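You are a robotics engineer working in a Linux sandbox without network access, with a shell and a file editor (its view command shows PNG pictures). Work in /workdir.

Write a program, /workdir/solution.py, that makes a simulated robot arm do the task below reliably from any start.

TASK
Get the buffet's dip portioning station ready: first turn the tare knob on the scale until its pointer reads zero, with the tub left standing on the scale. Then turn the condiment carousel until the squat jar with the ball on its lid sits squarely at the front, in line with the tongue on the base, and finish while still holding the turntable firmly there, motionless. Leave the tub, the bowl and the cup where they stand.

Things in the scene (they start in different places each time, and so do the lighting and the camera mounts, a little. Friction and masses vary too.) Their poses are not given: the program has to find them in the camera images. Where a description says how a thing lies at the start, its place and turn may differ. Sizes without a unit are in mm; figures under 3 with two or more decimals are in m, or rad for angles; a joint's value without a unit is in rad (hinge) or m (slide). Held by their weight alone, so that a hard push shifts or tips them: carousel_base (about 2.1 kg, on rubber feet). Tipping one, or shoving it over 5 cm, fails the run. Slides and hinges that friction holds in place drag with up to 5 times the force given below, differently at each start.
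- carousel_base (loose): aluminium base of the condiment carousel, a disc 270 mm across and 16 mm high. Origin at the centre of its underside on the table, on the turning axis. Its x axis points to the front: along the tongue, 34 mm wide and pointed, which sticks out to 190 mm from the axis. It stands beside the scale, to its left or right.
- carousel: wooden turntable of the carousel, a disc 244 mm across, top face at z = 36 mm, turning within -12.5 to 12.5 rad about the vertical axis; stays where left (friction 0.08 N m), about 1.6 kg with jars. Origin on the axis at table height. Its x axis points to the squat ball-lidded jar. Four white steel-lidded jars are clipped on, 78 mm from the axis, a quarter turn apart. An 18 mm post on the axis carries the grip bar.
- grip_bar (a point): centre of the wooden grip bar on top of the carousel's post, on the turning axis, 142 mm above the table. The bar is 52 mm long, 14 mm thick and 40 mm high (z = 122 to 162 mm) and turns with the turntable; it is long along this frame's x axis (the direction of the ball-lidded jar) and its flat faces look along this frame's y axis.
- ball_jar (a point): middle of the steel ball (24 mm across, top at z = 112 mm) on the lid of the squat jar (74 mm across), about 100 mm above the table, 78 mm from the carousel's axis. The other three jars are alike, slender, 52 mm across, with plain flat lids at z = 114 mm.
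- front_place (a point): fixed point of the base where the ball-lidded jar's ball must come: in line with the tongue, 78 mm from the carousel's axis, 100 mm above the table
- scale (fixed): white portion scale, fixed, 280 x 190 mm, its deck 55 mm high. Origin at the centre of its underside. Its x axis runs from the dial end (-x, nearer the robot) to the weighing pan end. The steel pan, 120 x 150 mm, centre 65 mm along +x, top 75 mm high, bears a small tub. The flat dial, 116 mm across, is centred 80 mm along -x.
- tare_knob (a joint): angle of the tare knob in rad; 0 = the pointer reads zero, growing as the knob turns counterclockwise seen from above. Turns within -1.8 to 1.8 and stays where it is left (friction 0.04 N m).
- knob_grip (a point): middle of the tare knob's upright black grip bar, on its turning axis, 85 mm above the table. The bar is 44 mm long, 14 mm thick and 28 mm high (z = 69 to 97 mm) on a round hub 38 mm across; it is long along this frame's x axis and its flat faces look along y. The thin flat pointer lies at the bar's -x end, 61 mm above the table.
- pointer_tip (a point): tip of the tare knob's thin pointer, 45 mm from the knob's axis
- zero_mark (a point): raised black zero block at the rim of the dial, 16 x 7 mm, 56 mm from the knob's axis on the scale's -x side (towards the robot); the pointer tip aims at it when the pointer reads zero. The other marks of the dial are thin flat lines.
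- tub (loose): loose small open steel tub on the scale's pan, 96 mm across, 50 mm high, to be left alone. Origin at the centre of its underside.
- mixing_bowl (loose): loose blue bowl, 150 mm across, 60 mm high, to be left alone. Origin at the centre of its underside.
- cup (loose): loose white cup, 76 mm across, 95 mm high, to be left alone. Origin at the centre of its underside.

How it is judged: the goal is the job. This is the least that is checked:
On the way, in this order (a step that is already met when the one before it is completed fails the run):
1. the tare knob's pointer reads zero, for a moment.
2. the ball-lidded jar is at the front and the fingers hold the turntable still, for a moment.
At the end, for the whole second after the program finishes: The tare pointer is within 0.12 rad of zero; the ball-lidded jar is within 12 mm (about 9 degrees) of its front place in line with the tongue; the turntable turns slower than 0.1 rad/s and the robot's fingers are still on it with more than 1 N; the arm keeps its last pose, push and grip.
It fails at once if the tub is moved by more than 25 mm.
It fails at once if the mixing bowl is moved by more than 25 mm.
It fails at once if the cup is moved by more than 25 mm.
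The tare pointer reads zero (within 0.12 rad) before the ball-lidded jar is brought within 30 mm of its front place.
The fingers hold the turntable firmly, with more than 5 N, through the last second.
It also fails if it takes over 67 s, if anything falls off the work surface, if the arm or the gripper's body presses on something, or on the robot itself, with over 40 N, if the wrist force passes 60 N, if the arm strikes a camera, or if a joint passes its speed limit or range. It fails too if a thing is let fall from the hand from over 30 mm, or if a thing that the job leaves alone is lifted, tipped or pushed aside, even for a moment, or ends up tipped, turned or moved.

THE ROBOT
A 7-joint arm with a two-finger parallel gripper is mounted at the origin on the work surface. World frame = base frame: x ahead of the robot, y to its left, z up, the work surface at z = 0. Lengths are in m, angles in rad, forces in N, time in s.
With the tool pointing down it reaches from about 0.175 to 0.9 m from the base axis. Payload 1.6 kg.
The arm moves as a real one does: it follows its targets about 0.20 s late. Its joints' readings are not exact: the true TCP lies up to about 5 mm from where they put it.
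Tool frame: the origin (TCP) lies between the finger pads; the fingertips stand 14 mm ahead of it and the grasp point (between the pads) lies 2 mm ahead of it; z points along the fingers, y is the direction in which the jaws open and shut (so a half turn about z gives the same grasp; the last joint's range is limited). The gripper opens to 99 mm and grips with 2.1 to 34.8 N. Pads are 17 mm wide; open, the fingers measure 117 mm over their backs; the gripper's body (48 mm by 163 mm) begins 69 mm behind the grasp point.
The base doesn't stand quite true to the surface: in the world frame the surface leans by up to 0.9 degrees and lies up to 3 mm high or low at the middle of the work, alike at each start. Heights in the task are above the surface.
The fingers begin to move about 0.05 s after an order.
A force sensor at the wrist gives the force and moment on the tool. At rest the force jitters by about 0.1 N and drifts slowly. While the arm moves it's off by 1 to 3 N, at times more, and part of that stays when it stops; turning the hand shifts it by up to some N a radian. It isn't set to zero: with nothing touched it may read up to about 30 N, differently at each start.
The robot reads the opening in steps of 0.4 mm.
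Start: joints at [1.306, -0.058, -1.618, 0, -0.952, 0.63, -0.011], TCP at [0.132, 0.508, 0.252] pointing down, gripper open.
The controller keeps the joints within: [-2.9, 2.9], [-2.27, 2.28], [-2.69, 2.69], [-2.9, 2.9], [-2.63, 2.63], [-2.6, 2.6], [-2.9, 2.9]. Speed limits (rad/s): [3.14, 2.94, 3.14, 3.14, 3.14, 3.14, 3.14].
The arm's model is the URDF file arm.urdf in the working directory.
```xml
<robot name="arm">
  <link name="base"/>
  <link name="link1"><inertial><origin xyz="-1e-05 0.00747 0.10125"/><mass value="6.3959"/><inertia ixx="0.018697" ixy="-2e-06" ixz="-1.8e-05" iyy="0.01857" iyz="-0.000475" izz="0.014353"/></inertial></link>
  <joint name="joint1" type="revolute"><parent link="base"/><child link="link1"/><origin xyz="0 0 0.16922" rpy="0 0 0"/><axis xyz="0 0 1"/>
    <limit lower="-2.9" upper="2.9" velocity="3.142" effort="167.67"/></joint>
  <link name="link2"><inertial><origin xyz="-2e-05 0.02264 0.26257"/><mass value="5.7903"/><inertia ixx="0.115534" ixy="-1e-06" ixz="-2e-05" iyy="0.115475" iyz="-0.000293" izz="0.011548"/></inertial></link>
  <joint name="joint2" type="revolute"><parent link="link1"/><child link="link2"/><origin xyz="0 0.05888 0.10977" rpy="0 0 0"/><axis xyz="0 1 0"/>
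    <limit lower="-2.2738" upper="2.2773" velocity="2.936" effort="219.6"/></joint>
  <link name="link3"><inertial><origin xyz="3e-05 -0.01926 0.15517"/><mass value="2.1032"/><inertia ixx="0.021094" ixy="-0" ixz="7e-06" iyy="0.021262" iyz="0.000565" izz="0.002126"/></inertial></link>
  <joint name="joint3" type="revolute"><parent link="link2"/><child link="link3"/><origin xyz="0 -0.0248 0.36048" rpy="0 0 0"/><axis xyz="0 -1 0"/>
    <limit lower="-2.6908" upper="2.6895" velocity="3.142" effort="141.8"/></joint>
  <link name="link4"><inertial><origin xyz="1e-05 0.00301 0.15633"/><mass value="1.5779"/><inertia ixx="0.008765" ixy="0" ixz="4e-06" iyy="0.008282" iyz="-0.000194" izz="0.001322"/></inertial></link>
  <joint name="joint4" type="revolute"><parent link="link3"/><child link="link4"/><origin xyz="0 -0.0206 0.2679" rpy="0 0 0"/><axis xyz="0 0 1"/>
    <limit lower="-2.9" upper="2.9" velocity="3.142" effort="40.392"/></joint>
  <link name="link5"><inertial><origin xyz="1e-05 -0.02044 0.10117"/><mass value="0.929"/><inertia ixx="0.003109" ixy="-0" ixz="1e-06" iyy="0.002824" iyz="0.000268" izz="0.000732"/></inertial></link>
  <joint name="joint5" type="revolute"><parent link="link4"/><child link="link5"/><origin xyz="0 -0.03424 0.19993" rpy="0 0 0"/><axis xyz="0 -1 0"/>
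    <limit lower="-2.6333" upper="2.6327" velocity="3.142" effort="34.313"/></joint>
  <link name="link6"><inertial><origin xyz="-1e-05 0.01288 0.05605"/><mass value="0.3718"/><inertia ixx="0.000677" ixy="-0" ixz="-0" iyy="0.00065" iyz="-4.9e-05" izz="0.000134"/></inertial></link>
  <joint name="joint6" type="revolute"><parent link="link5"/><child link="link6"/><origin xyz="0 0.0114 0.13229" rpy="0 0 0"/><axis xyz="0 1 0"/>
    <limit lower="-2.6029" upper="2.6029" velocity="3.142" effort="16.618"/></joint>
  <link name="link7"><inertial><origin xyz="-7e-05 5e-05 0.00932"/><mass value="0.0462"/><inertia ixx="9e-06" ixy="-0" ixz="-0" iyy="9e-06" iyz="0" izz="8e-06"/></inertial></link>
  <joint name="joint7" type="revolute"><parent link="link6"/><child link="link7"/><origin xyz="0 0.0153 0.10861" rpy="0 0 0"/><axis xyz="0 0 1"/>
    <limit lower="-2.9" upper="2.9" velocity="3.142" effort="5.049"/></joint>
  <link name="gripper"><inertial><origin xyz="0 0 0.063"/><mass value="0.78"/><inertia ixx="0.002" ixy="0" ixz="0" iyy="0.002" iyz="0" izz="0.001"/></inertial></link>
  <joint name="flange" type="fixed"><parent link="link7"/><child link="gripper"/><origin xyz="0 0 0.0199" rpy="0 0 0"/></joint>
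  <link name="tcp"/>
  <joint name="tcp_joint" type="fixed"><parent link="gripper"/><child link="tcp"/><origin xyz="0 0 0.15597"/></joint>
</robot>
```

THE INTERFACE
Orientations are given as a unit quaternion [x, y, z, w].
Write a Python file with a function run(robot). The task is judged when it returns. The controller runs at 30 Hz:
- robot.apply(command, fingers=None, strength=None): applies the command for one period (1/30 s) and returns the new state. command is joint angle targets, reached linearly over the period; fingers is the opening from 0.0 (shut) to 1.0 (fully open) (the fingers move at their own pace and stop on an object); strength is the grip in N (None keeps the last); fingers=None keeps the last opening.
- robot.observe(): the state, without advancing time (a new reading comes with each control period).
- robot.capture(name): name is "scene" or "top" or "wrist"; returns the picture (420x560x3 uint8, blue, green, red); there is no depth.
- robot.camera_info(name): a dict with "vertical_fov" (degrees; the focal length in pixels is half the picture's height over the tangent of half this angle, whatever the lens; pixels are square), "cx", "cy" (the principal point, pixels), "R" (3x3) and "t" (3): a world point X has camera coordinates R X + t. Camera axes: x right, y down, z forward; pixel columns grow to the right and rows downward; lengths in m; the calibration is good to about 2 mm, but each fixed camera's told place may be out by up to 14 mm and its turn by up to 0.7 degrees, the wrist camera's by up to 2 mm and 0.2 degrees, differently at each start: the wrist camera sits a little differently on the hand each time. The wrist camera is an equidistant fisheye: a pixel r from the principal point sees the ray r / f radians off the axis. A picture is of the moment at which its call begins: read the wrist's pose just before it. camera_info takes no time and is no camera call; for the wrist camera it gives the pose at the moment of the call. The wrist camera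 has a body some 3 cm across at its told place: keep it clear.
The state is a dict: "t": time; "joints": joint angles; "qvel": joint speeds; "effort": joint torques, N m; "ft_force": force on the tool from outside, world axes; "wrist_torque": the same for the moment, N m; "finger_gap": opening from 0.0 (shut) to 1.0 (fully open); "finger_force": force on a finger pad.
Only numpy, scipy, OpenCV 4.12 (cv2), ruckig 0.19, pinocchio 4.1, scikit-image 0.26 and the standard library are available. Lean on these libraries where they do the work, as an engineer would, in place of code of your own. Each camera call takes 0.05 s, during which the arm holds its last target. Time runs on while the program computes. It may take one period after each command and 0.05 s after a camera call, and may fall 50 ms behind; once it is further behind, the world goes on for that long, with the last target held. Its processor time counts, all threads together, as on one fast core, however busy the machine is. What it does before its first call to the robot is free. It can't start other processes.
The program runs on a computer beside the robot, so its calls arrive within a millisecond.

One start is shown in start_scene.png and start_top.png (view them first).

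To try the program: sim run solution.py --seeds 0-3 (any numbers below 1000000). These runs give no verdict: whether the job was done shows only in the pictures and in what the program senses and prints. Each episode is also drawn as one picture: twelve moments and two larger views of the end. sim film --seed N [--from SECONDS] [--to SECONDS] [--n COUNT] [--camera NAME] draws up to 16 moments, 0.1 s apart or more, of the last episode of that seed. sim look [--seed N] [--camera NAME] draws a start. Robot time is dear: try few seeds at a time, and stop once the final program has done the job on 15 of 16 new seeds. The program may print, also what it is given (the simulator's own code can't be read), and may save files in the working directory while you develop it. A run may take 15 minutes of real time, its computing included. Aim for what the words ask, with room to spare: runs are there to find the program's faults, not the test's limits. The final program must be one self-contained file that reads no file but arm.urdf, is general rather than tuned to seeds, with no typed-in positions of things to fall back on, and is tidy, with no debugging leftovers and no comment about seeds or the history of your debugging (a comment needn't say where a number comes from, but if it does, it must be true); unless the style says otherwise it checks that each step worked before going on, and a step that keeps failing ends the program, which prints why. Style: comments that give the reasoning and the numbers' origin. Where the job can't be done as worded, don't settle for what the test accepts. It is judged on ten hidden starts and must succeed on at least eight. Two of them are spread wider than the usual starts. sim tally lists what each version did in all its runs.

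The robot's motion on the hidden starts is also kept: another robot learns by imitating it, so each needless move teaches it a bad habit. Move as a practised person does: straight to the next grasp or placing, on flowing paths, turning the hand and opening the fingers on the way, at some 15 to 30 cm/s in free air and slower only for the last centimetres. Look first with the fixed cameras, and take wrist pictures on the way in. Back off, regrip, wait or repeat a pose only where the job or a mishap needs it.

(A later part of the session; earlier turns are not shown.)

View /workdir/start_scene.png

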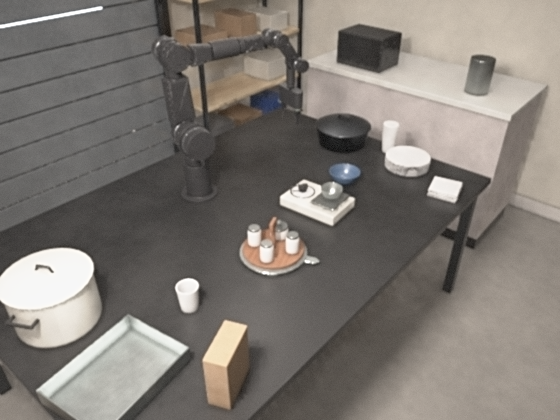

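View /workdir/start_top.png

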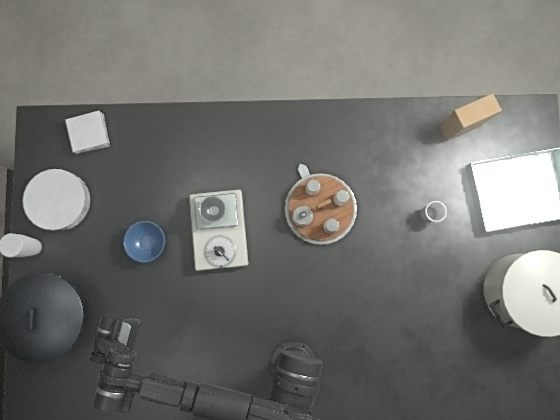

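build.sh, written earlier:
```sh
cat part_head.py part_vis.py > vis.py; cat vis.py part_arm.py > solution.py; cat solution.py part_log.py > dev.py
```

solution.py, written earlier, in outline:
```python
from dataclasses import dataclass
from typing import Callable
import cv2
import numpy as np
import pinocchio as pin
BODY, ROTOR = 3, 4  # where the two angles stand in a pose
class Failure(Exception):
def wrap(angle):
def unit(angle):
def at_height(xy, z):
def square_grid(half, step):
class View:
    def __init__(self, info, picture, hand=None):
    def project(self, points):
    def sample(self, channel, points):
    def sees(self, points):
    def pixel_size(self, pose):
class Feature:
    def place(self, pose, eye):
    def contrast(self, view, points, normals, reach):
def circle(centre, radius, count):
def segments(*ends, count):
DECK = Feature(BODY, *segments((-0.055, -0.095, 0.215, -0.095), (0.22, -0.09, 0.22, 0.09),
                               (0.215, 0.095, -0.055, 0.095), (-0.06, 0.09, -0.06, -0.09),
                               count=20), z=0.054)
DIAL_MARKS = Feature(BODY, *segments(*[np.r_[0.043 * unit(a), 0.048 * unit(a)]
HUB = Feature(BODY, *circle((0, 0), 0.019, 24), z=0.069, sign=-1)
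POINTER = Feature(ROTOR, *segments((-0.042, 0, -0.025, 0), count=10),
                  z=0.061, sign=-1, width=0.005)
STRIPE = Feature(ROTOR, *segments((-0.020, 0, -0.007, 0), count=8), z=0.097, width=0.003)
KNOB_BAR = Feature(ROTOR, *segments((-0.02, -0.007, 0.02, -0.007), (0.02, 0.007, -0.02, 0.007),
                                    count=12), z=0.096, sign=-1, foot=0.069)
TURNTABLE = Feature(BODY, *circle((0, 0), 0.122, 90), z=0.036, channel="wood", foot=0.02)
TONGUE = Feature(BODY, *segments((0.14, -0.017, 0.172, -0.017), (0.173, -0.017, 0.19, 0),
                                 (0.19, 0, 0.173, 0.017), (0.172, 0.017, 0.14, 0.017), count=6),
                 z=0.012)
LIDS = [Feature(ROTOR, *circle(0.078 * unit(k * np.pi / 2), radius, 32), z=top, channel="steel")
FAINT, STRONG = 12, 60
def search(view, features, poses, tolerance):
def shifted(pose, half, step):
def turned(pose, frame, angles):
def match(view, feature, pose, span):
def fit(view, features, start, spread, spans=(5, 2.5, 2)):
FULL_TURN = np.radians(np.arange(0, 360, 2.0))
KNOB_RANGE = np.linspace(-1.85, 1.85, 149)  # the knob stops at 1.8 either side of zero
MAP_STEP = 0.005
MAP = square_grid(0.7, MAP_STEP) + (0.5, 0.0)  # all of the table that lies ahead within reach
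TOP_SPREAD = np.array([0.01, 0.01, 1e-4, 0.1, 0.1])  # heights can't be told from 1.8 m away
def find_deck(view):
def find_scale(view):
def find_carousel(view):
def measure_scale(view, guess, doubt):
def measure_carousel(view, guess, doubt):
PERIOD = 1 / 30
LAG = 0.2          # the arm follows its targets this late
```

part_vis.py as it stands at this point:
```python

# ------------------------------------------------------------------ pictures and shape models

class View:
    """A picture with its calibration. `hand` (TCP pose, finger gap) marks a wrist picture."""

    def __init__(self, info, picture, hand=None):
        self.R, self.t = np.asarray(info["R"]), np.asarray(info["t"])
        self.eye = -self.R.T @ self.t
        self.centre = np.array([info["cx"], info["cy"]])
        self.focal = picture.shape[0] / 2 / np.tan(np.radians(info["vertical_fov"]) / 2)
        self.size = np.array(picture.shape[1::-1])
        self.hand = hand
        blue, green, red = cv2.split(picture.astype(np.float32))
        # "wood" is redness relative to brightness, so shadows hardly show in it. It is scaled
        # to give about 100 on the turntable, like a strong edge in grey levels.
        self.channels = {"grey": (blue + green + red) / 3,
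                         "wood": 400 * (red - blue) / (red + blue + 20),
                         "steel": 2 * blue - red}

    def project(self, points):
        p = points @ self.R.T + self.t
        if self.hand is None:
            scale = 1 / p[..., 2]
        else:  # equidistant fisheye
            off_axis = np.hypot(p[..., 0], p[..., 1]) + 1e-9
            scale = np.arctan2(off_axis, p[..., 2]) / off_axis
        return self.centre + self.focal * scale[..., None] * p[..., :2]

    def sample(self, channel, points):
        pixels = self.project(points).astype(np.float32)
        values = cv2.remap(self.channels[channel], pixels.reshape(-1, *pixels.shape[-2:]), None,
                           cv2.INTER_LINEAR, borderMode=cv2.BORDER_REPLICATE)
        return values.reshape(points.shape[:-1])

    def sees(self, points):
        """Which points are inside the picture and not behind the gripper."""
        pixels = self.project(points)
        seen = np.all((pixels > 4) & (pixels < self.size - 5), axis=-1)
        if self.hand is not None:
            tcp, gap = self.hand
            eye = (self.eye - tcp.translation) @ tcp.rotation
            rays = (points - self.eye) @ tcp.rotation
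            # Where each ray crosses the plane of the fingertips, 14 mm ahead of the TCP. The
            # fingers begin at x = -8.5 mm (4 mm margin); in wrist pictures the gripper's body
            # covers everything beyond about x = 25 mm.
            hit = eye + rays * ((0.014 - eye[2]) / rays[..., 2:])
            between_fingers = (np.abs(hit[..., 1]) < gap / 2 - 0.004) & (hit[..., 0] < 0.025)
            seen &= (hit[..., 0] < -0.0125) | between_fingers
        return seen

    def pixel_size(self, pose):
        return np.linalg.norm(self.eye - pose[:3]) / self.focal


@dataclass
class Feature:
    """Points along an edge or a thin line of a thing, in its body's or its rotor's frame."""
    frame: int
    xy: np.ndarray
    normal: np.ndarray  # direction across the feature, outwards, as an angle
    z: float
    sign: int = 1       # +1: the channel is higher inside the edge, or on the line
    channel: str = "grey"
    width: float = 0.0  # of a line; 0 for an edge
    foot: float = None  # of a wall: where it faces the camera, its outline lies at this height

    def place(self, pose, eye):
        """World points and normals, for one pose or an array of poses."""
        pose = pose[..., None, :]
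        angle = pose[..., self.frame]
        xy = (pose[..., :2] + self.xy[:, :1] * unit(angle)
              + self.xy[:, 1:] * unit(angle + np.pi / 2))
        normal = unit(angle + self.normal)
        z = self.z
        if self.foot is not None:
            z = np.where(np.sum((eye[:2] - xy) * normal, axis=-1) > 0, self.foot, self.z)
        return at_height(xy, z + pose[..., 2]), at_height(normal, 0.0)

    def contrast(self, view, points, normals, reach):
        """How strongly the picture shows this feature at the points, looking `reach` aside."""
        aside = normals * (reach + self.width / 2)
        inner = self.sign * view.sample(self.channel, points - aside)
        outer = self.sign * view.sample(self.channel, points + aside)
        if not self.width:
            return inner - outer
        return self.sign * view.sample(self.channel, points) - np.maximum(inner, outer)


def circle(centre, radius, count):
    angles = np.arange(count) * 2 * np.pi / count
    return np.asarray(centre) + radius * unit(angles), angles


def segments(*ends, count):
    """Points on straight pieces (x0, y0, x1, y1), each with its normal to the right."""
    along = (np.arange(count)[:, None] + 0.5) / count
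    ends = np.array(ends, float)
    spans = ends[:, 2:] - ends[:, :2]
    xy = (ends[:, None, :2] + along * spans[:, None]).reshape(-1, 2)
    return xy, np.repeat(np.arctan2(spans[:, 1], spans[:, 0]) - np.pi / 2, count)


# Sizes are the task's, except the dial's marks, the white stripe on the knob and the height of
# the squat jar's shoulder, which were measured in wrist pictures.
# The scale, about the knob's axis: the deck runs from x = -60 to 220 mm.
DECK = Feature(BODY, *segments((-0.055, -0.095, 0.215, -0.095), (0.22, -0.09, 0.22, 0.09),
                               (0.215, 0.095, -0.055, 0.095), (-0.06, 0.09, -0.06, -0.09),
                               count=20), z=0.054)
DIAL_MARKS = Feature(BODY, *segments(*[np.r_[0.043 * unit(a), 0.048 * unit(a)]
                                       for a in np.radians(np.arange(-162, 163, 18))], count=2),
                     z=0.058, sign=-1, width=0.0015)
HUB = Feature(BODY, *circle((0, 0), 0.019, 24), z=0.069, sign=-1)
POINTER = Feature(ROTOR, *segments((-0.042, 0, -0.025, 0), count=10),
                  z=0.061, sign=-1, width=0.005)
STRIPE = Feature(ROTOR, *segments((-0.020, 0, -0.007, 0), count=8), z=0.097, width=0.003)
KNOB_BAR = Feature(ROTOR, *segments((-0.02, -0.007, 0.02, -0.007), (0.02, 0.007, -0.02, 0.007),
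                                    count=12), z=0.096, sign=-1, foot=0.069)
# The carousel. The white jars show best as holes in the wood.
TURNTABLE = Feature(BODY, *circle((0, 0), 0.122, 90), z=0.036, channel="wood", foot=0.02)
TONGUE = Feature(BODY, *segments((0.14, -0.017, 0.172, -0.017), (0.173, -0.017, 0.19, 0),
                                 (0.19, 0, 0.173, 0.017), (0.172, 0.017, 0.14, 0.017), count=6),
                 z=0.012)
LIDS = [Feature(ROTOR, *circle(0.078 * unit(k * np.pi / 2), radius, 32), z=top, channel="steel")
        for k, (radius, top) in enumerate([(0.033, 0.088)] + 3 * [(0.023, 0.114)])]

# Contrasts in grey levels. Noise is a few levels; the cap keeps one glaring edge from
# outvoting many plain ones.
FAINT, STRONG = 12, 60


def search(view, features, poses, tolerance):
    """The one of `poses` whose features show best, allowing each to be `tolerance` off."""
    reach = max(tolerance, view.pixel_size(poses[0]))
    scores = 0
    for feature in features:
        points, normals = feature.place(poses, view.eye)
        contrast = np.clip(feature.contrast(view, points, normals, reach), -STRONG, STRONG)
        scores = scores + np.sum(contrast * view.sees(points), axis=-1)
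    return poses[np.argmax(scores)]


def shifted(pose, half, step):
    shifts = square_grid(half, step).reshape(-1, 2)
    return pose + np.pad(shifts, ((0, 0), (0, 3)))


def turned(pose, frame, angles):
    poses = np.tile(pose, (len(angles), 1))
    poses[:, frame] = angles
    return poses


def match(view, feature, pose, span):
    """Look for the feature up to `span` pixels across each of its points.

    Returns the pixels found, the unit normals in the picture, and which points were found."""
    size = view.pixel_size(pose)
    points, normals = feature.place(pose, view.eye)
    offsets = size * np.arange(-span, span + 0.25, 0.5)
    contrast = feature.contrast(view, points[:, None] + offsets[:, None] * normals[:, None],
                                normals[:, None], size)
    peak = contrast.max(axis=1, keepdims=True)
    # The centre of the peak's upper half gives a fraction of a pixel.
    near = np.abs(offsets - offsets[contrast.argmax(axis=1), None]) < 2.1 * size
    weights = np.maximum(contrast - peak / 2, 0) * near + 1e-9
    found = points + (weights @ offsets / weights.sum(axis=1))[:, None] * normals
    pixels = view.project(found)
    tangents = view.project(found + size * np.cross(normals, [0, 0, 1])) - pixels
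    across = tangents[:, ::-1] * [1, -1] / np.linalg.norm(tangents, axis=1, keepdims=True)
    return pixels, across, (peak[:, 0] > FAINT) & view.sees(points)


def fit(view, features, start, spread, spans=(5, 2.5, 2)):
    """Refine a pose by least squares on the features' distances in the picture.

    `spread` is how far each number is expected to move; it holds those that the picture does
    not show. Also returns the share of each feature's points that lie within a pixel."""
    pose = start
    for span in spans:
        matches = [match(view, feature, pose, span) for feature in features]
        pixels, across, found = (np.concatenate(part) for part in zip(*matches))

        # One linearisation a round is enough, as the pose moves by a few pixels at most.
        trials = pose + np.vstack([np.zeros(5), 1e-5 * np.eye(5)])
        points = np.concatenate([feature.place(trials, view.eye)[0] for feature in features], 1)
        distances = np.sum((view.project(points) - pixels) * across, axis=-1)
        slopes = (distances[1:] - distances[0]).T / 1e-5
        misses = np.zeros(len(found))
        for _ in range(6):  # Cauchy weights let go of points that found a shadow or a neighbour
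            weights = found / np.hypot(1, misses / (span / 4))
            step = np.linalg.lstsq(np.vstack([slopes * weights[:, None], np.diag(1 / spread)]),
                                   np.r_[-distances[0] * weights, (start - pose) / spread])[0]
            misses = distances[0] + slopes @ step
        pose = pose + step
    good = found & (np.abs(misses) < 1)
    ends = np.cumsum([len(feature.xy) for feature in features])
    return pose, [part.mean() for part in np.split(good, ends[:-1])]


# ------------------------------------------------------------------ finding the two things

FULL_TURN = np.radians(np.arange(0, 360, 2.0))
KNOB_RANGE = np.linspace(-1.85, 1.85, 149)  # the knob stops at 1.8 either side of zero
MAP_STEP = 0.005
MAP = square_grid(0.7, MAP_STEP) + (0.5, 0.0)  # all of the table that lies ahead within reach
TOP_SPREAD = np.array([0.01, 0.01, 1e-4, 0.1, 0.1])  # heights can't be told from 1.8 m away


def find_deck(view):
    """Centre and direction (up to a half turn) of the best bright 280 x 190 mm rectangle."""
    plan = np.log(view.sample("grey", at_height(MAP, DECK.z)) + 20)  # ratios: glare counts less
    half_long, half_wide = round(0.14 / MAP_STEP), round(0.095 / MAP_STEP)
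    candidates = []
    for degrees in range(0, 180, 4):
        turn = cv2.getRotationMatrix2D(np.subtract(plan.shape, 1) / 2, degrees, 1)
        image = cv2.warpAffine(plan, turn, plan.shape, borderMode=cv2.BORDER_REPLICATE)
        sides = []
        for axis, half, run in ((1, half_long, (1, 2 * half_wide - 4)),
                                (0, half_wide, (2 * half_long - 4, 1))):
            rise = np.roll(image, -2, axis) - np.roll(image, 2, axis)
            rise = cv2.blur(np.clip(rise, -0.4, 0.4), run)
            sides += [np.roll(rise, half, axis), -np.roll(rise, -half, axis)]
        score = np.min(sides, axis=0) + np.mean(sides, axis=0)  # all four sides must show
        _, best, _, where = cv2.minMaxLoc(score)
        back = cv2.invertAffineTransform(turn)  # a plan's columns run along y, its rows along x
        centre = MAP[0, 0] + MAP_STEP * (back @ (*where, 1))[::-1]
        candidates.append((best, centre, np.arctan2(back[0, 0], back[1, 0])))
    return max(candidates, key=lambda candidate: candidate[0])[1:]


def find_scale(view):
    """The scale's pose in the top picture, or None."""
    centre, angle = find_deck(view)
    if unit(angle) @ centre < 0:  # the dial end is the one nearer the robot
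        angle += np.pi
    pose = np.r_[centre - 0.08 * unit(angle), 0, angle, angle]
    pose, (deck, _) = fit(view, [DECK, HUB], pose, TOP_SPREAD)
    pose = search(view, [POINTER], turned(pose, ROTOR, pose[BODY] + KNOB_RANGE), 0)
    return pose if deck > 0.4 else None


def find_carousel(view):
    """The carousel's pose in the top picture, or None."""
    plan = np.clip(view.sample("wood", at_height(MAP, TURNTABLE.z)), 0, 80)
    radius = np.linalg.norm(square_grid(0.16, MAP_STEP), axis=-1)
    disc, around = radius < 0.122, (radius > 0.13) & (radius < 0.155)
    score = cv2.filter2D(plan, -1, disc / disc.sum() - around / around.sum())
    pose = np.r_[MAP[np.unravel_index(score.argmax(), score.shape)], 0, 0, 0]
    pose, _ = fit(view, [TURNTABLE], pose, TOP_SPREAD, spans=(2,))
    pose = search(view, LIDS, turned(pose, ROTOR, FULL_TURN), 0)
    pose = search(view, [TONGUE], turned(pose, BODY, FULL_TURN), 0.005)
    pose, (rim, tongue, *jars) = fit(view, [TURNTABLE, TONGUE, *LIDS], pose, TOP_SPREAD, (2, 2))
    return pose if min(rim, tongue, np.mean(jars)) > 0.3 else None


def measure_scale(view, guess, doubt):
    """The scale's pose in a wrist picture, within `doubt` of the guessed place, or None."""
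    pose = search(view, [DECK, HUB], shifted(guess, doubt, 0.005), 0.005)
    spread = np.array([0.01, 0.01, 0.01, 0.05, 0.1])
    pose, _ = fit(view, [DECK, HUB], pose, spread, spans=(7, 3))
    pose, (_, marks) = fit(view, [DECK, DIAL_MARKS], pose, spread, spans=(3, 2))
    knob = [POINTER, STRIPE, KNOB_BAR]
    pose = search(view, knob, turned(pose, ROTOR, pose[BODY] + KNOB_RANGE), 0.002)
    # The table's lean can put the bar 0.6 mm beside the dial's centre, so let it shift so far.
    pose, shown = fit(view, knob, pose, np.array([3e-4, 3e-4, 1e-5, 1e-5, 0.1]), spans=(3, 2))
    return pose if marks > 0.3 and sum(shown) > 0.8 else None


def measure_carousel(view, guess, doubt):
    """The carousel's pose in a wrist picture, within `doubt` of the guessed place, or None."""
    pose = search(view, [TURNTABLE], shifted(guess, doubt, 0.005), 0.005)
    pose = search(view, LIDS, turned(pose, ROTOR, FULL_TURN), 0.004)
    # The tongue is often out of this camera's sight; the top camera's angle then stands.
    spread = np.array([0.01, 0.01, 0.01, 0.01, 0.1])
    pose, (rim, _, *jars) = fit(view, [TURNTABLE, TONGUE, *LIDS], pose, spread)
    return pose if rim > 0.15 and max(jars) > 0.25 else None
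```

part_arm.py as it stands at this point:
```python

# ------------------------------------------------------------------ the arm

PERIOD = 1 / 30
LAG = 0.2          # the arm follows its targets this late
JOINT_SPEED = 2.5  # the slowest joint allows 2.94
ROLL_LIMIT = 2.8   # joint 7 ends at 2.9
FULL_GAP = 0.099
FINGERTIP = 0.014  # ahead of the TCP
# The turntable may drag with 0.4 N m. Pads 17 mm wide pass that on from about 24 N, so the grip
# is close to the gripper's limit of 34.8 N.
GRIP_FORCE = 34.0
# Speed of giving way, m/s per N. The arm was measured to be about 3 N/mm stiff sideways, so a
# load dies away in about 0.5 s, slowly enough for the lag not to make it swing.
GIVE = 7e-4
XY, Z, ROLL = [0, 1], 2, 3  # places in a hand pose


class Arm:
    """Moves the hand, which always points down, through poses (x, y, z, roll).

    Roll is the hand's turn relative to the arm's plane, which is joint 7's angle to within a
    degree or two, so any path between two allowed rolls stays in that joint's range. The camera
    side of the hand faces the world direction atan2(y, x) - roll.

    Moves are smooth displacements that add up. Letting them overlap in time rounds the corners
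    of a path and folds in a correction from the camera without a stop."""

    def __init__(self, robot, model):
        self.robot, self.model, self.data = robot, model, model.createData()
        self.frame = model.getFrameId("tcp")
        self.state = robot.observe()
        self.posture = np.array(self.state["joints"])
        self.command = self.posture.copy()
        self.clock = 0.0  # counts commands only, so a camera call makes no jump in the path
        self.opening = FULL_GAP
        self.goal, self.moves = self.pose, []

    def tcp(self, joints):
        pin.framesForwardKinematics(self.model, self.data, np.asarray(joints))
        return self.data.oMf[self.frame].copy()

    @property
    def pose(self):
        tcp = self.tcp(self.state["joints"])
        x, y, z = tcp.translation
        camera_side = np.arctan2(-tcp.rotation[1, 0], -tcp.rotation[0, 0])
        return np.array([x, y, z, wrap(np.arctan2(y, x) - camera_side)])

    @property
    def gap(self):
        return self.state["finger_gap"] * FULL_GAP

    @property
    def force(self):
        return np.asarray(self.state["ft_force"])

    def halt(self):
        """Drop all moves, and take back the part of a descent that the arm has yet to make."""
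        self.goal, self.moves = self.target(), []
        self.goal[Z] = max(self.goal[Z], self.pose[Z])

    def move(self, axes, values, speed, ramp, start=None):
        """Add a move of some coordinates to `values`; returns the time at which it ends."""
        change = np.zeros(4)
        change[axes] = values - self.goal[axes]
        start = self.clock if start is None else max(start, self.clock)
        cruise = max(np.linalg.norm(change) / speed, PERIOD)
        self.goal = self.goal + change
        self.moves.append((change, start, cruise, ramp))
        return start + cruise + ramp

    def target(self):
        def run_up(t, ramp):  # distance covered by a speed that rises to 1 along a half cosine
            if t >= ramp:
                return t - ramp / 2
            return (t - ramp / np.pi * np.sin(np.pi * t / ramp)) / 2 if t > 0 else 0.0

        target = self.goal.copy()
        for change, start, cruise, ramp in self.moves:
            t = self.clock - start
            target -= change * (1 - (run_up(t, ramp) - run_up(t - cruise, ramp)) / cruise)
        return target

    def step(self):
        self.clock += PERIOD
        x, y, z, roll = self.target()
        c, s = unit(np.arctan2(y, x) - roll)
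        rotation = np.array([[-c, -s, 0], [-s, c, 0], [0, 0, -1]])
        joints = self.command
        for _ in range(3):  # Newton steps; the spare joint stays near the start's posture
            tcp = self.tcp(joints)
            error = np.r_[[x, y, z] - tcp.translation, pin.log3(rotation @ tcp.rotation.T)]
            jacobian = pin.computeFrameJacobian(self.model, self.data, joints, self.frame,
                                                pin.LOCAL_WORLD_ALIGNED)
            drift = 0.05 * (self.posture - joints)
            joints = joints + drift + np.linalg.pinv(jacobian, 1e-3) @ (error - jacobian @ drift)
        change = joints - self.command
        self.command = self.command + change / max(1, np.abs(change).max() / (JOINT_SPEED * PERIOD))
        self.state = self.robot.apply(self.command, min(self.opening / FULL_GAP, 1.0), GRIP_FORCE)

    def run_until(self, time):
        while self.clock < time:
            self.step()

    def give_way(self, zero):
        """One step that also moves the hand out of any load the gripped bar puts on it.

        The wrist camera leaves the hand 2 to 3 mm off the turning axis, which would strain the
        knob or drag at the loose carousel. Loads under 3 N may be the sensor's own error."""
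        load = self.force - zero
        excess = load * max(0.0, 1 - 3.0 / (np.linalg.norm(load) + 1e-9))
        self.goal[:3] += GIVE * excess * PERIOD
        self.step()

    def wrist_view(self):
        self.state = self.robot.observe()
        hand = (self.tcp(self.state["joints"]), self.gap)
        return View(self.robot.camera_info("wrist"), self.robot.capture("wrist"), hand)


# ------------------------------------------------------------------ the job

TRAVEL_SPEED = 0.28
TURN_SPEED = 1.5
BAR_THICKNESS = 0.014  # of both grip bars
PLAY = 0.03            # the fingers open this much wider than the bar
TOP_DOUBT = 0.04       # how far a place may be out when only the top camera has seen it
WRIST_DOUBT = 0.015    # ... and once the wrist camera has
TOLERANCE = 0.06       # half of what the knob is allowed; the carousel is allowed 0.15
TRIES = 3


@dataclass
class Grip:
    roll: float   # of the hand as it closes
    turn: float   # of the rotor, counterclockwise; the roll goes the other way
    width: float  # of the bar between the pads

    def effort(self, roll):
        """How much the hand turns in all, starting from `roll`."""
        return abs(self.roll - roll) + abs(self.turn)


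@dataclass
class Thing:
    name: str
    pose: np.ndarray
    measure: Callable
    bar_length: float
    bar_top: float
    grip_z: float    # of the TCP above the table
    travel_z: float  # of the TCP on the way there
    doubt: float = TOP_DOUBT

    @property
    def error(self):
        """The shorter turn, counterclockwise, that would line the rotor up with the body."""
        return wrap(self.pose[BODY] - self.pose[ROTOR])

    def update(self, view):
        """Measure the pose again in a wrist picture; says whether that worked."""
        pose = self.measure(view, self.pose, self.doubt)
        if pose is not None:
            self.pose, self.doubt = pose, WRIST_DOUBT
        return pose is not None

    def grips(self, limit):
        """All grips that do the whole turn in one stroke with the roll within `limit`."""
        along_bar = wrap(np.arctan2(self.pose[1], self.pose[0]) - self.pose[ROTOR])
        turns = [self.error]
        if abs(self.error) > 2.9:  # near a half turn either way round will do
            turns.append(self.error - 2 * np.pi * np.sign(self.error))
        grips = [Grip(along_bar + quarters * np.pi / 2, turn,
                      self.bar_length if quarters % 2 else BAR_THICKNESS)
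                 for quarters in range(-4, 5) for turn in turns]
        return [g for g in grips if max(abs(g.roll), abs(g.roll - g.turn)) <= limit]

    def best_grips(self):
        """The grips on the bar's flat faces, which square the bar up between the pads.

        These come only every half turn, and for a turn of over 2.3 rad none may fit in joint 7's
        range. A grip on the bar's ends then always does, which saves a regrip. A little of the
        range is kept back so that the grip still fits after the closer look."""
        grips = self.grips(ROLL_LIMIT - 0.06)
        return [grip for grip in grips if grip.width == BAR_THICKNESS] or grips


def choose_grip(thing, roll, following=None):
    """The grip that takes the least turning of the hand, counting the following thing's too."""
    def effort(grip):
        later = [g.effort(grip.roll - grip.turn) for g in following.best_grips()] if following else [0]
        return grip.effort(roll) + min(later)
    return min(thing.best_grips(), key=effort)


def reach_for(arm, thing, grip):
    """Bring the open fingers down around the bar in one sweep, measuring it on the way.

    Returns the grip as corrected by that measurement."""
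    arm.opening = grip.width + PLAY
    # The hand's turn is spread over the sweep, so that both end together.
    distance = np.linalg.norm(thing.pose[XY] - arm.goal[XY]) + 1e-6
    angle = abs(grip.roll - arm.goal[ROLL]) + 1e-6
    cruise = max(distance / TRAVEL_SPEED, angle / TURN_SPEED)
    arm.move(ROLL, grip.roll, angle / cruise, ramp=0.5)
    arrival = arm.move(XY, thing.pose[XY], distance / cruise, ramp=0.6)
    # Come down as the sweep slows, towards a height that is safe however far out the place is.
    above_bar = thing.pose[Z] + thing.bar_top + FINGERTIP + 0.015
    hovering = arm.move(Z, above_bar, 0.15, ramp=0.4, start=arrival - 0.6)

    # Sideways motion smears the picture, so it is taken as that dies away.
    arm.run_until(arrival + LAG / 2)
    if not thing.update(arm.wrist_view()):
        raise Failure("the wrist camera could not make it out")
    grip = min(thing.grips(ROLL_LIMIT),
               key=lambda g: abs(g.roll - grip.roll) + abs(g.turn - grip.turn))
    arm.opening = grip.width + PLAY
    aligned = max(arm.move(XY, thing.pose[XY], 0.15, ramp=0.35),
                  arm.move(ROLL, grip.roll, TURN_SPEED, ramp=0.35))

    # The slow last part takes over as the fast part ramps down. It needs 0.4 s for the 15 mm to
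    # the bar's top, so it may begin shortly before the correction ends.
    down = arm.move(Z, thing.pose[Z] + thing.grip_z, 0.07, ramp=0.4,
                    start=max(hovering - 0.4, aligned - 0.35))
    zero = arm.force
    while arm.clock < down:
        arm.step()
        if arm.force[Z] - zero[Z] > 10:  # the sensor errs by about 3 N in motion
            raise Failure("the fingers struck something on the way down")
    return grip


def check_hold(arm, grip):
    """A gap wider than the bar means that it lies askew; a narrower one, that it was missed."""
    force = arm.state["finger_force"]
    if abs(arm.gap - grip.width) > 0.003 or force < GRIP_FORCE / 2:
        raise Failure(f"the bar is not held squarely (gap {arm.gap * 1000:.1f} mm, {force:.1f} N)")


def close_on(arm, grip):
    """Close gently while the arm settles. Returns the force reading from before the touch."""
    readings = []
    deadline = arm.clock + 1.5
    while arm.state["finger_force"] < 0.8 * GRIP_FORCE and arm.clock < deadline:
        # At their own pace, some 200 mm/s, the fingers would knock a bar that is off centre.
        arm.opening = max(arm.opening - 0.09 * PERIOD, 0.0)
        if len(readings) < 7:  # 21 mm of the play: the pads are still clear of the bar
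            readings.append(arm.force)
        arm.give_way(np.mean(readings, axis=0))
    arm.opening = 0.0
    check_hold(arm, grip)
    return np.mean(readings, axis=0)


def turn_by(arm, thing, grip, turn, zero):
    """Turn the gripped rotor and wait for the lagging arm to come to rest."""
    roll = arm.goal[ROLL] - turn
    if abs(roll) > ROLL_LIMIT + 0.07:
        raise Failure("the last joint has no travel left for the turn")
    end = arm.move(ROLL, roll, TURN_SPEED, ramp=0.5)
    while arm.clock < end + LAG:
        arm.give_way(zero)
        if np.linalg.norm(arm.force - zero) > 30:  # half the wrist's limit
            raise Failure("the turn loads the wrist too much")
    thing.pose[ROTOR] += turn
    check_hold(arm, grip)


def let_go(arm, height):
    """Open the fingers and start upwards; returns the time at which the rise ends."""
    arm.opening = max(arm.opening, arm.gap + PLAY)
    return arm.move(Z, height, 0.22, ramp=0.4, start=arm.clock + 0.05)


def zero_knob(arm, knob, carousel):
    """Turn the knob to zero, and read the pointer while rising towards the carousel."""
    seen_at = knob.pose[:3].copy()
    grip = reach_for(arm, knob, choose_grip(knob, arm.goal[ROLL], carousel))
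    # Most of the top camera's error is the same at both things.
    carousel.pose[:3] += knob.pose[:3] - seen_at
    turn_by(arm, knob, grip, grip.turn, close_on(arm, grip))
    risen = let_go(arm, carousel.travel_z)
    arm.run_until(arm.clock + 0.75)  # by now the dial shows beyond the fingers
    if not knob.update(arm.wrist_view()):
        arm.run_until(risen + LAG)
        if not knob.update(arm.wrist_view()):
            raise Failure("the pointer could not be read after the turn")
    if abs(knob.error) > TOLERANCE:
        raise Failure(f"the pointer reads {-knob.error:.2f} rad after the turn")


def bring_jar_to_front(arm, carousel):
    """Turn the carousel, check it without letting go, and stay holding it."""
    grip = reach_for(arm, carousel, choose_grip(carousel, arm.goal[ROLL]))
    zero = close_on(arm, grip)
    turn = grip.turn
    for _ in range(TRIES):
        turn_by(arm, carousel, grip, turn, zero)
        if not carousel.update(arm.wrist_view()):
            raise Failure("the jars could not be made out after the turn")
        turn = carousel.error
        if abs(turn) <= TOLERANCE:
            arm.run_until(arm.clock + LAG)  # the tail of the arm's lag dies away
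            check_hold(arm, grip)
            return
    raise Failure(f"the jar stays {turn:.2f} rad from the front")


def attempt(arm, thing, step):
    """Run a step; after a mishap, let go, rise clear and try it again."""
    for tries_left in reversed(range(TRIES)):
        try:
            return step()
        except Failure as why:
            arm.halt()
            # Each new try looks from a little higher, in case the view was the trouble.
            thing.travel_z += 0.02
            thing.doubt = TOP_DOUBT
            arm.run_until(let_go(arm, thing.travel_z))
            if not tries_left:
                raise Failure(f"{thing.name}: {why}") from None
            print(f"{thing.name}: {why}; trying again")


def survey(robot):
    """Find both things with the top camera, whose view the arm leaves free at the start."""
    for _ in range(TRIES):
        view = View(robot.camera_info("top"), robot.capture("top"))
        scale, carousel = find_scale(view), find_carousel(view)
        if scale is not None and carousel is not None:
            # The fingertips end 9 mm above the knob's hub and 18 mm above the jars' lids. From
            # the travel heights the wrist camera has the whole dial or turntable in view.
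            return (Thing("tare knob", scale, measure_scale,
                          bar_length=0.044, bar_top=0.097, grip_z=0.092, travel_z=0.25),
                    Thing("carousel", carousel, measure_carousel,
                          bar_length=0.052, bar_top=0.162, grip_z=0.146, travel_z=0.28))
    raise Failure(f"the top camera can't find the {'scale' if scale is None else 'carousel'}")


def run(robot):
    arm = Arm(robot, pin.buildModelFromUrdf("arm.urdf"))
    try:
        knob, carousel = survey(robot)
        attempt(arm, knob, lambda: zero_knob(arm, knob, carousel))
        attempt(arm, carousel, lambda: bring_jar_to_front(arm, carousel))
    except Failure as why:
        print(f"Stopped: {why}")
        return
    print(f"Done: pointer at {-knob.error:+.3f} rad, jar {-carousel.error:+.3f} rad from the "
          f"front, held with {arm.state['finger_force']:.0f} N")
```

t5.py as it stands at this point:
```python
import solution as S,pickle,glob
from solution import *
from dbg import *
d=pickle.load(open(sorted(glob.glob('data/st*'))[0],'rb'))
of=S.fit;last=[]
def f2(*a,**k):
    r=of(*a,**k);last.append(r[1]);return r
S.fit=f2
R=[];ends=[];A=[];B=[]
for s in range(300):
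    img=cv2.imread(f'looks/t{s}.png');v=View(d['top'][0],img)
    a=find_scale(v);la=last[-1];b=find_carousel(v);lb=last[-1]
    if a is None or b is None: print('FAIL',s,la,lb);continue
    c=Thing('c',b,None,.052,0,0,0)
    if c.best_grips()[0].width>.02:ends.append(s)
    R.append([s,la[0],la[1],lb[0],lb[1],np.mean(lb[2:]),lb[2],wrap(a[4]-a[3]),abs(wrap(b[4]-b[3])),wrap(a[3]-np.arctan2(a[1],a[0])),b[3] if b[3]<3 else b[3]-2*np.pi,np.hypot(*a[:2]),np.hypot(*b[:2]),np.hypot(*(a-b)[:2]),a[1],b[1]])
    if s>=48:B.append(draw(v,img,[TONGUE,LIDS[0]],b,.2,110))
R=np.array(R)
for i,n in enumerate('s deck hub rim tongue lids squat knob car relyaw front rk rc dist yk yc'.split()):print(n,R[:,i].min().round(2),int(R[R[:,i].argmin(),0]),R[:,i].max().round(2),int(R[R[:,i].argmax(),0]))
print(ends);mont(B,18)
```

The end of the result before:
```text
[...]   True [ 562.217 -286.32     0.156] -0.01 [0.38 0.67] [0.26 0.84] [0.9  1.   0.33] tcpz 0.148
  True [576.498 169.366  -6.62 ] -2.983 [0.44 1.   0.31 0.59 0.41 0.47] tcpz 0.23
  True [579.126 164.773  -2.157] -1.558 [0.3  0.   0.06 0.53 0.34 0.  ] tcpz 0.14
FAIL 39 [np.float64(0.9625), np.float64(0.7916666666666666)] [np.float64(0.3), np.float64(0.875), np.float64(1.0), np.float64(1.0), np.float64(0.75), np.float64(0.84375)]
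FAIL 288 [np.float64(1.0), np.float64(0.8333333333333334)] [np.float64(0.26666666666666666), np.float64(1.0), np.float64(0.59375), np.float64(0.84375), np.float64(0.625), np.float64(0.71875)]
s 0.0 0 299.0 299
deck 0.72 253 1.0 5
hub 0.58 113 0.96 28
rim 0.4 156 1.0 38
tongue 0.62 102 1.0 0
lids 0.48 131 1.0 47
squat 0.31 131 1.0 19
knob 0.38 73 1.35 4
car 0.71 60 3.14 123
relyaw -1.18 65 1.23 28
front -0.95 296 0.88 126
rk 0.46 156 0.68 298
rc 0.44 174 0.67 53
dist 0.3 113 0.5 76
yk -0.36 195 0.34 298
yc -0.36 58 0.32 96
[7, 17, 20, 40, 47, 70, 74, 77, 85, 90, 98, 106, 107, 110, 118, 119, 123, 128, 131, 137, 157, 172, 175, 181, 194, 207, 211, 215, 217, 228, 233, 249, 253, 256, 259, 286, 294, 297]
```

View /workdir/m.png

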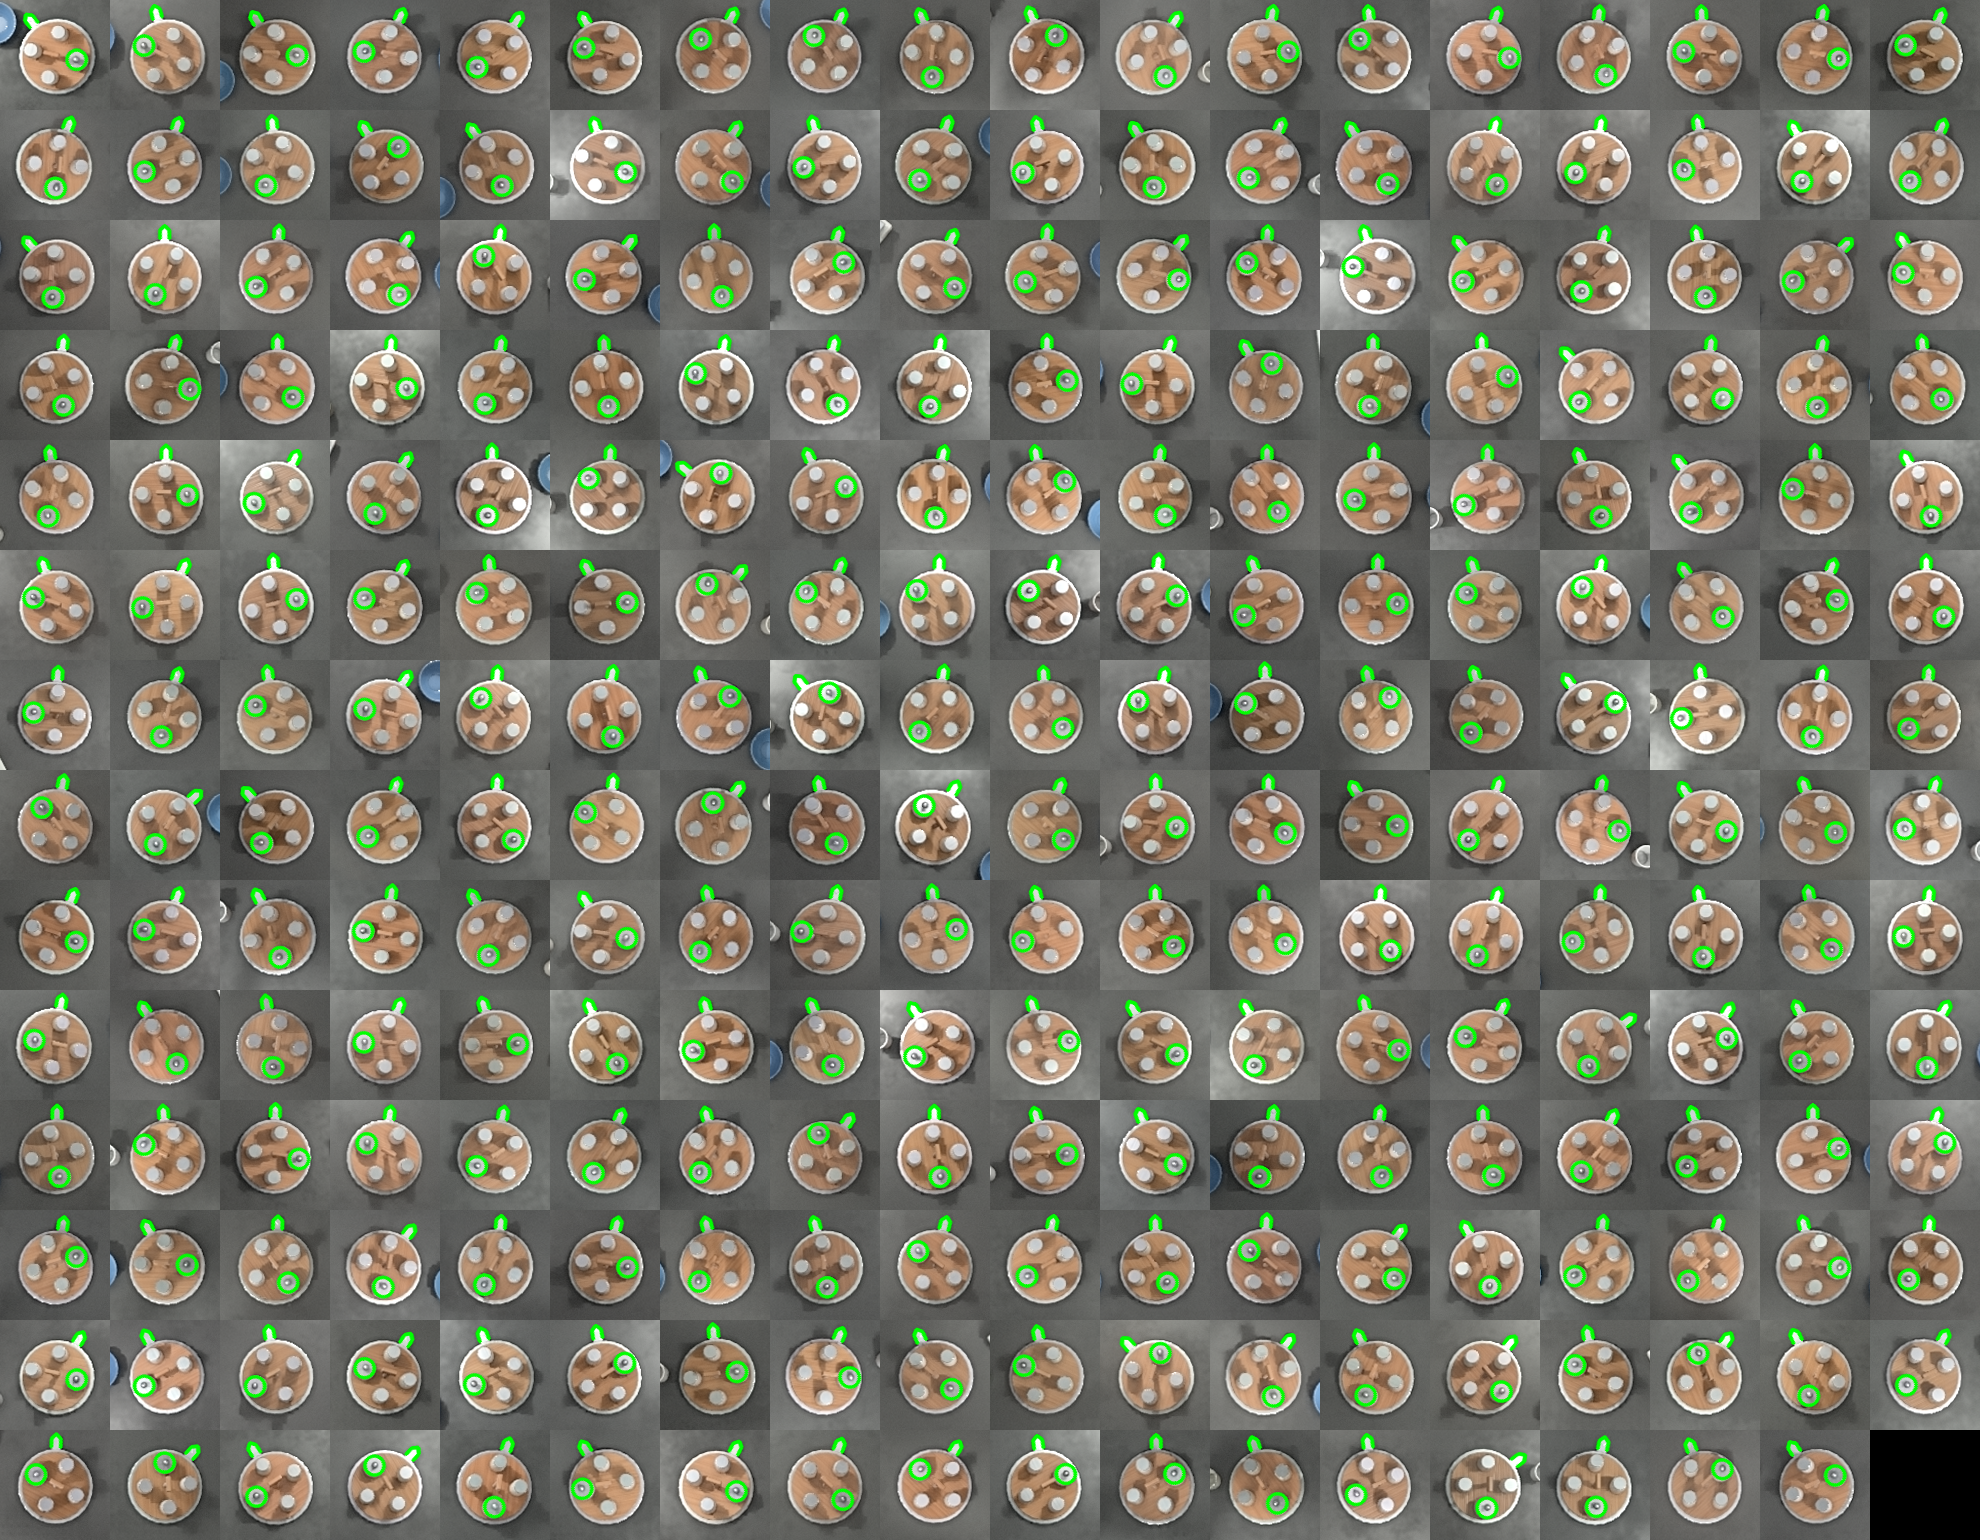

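```bash
cd /workdir; python3 - <<'E'
s=open('part_vis.py').read()
s=s.replace('''    pose = search(view, LIDS, turned(pose, ROTOR, FULL_TURN), 0.004)
''','''    # The squat jar may be behind the hand, so the top camera's word stands on which lid it is.
    pose = search(view, LIDS, turned(pose, ROTOR, pose[ROTOR] + np.linspace(-0.7, 0.7, 41)), 0.004)
''')
s=s.replace("(np.abs(misses) < 1)","(np.abs(misses) < 1.5)").replace("within a pixel.","within 1.5 pixels.")
s=s.replace('''    if unit(angle) @ centre < 0:  # the dial end is the one nearer the robot
        angle += np.pi
    pose = np.r_[centre - 0.08 * unit(angle), 0, angle, angle]
''','''    ends = np.array([np.r_[centre - 0.08 * unit(a), 0, a, a] for a in (angle, angle + np.pi)])
    pose = search(view, [HUB], ends, 0.01)  # the black knob tells the dial's end from the pan's
''')
open('part_vis.py','w').write(s)
s=open('part_arm.py').read()
s=s.replace('''        arm.give_way(zero)
        if np.linalg.norm(arm.force - zero) > 30:  # half the wrist's limit
            raise Failure("the turn loads the wrist too much")
    thing.pose[ROTOR] += turn
''','''        before = arm.pose[ROLL]
        arm.give_way(zero)
        thing.pose[ROTOR] += before - arm.pose[ROLL]  # kept up to date in case of a mishap
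        if np.linalg.norm(arm.force - zero) > 30:  # half the wrist's limit
            raise Failure("the turn loads the wrist too much")
''')
open('part_arm.py','w').write(s)
E
sh build.sh; python3 t5.py; cat > t6.py <<'E'
import pickle,glob
from solution import *
d=pickle.load(open(sorted(glob.glob('data/st*'))[0],'rb'));R=[]
for s in range(300):
    v=View(d['top'][0],cv2.imread(f'looks/t{s}.png'));c,a=find_deck(v)
    if unit(a)@c<0:a+=np.pi
    e=np.array([np.r_[c - 0.08 * unit(x), 0, x, x] for x in (a, a + np.pi)])
    R.append(np.clip(HUB.contrast(v,*HUB.place(e,v.eye),.01),-60,60).mean(1))
R=np.array(R);print(np.sort(R[:,0])[:5],np.sort(R[:,1])[-5:],np.sort(R[:,0]-R[:,1])[:5])
E
python3 t6.py
```

```text
s 0.0 0 299.0 299
deck 0.81 102 1.0 0
hub 0.83 9 1.0 8
rim 0.64 272 1.0 2
tongue 0.92 215 1.0 0
lids 0.66 72 1.0 15
squat 0.53 9 1.0 0
knob 0.38 73 1.35 4
car 0.71 60 3.14 123
relyaw -1.18 65 1.23 28
front -0.95 296 0.88 126
rk 0.46 156 0.68 298
rc 0.44 174 0.67 53
dist 0.3 113 0.5 76
yk -0.36 195 0.34 298
yc -0.36 58 0.32 96
[7, 17, 20, 40, 47, 70, 74, 77, 85, 90, 98, 106, 107, 110, 118, 119, 123, 128, 131, 137, 157, 172, 175, 181, 194, 207, 211, 215, 217, 228, 233, 249, 253, 256, 259, 286, 294, 297]
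[31.629135 34.69103  38.62968  40.720486 41.147472] [34.095013 34.537136 34.62691  35.207993 38.712944] [15.485004 15.657257 16.227184 18.614014 20.322466]
```

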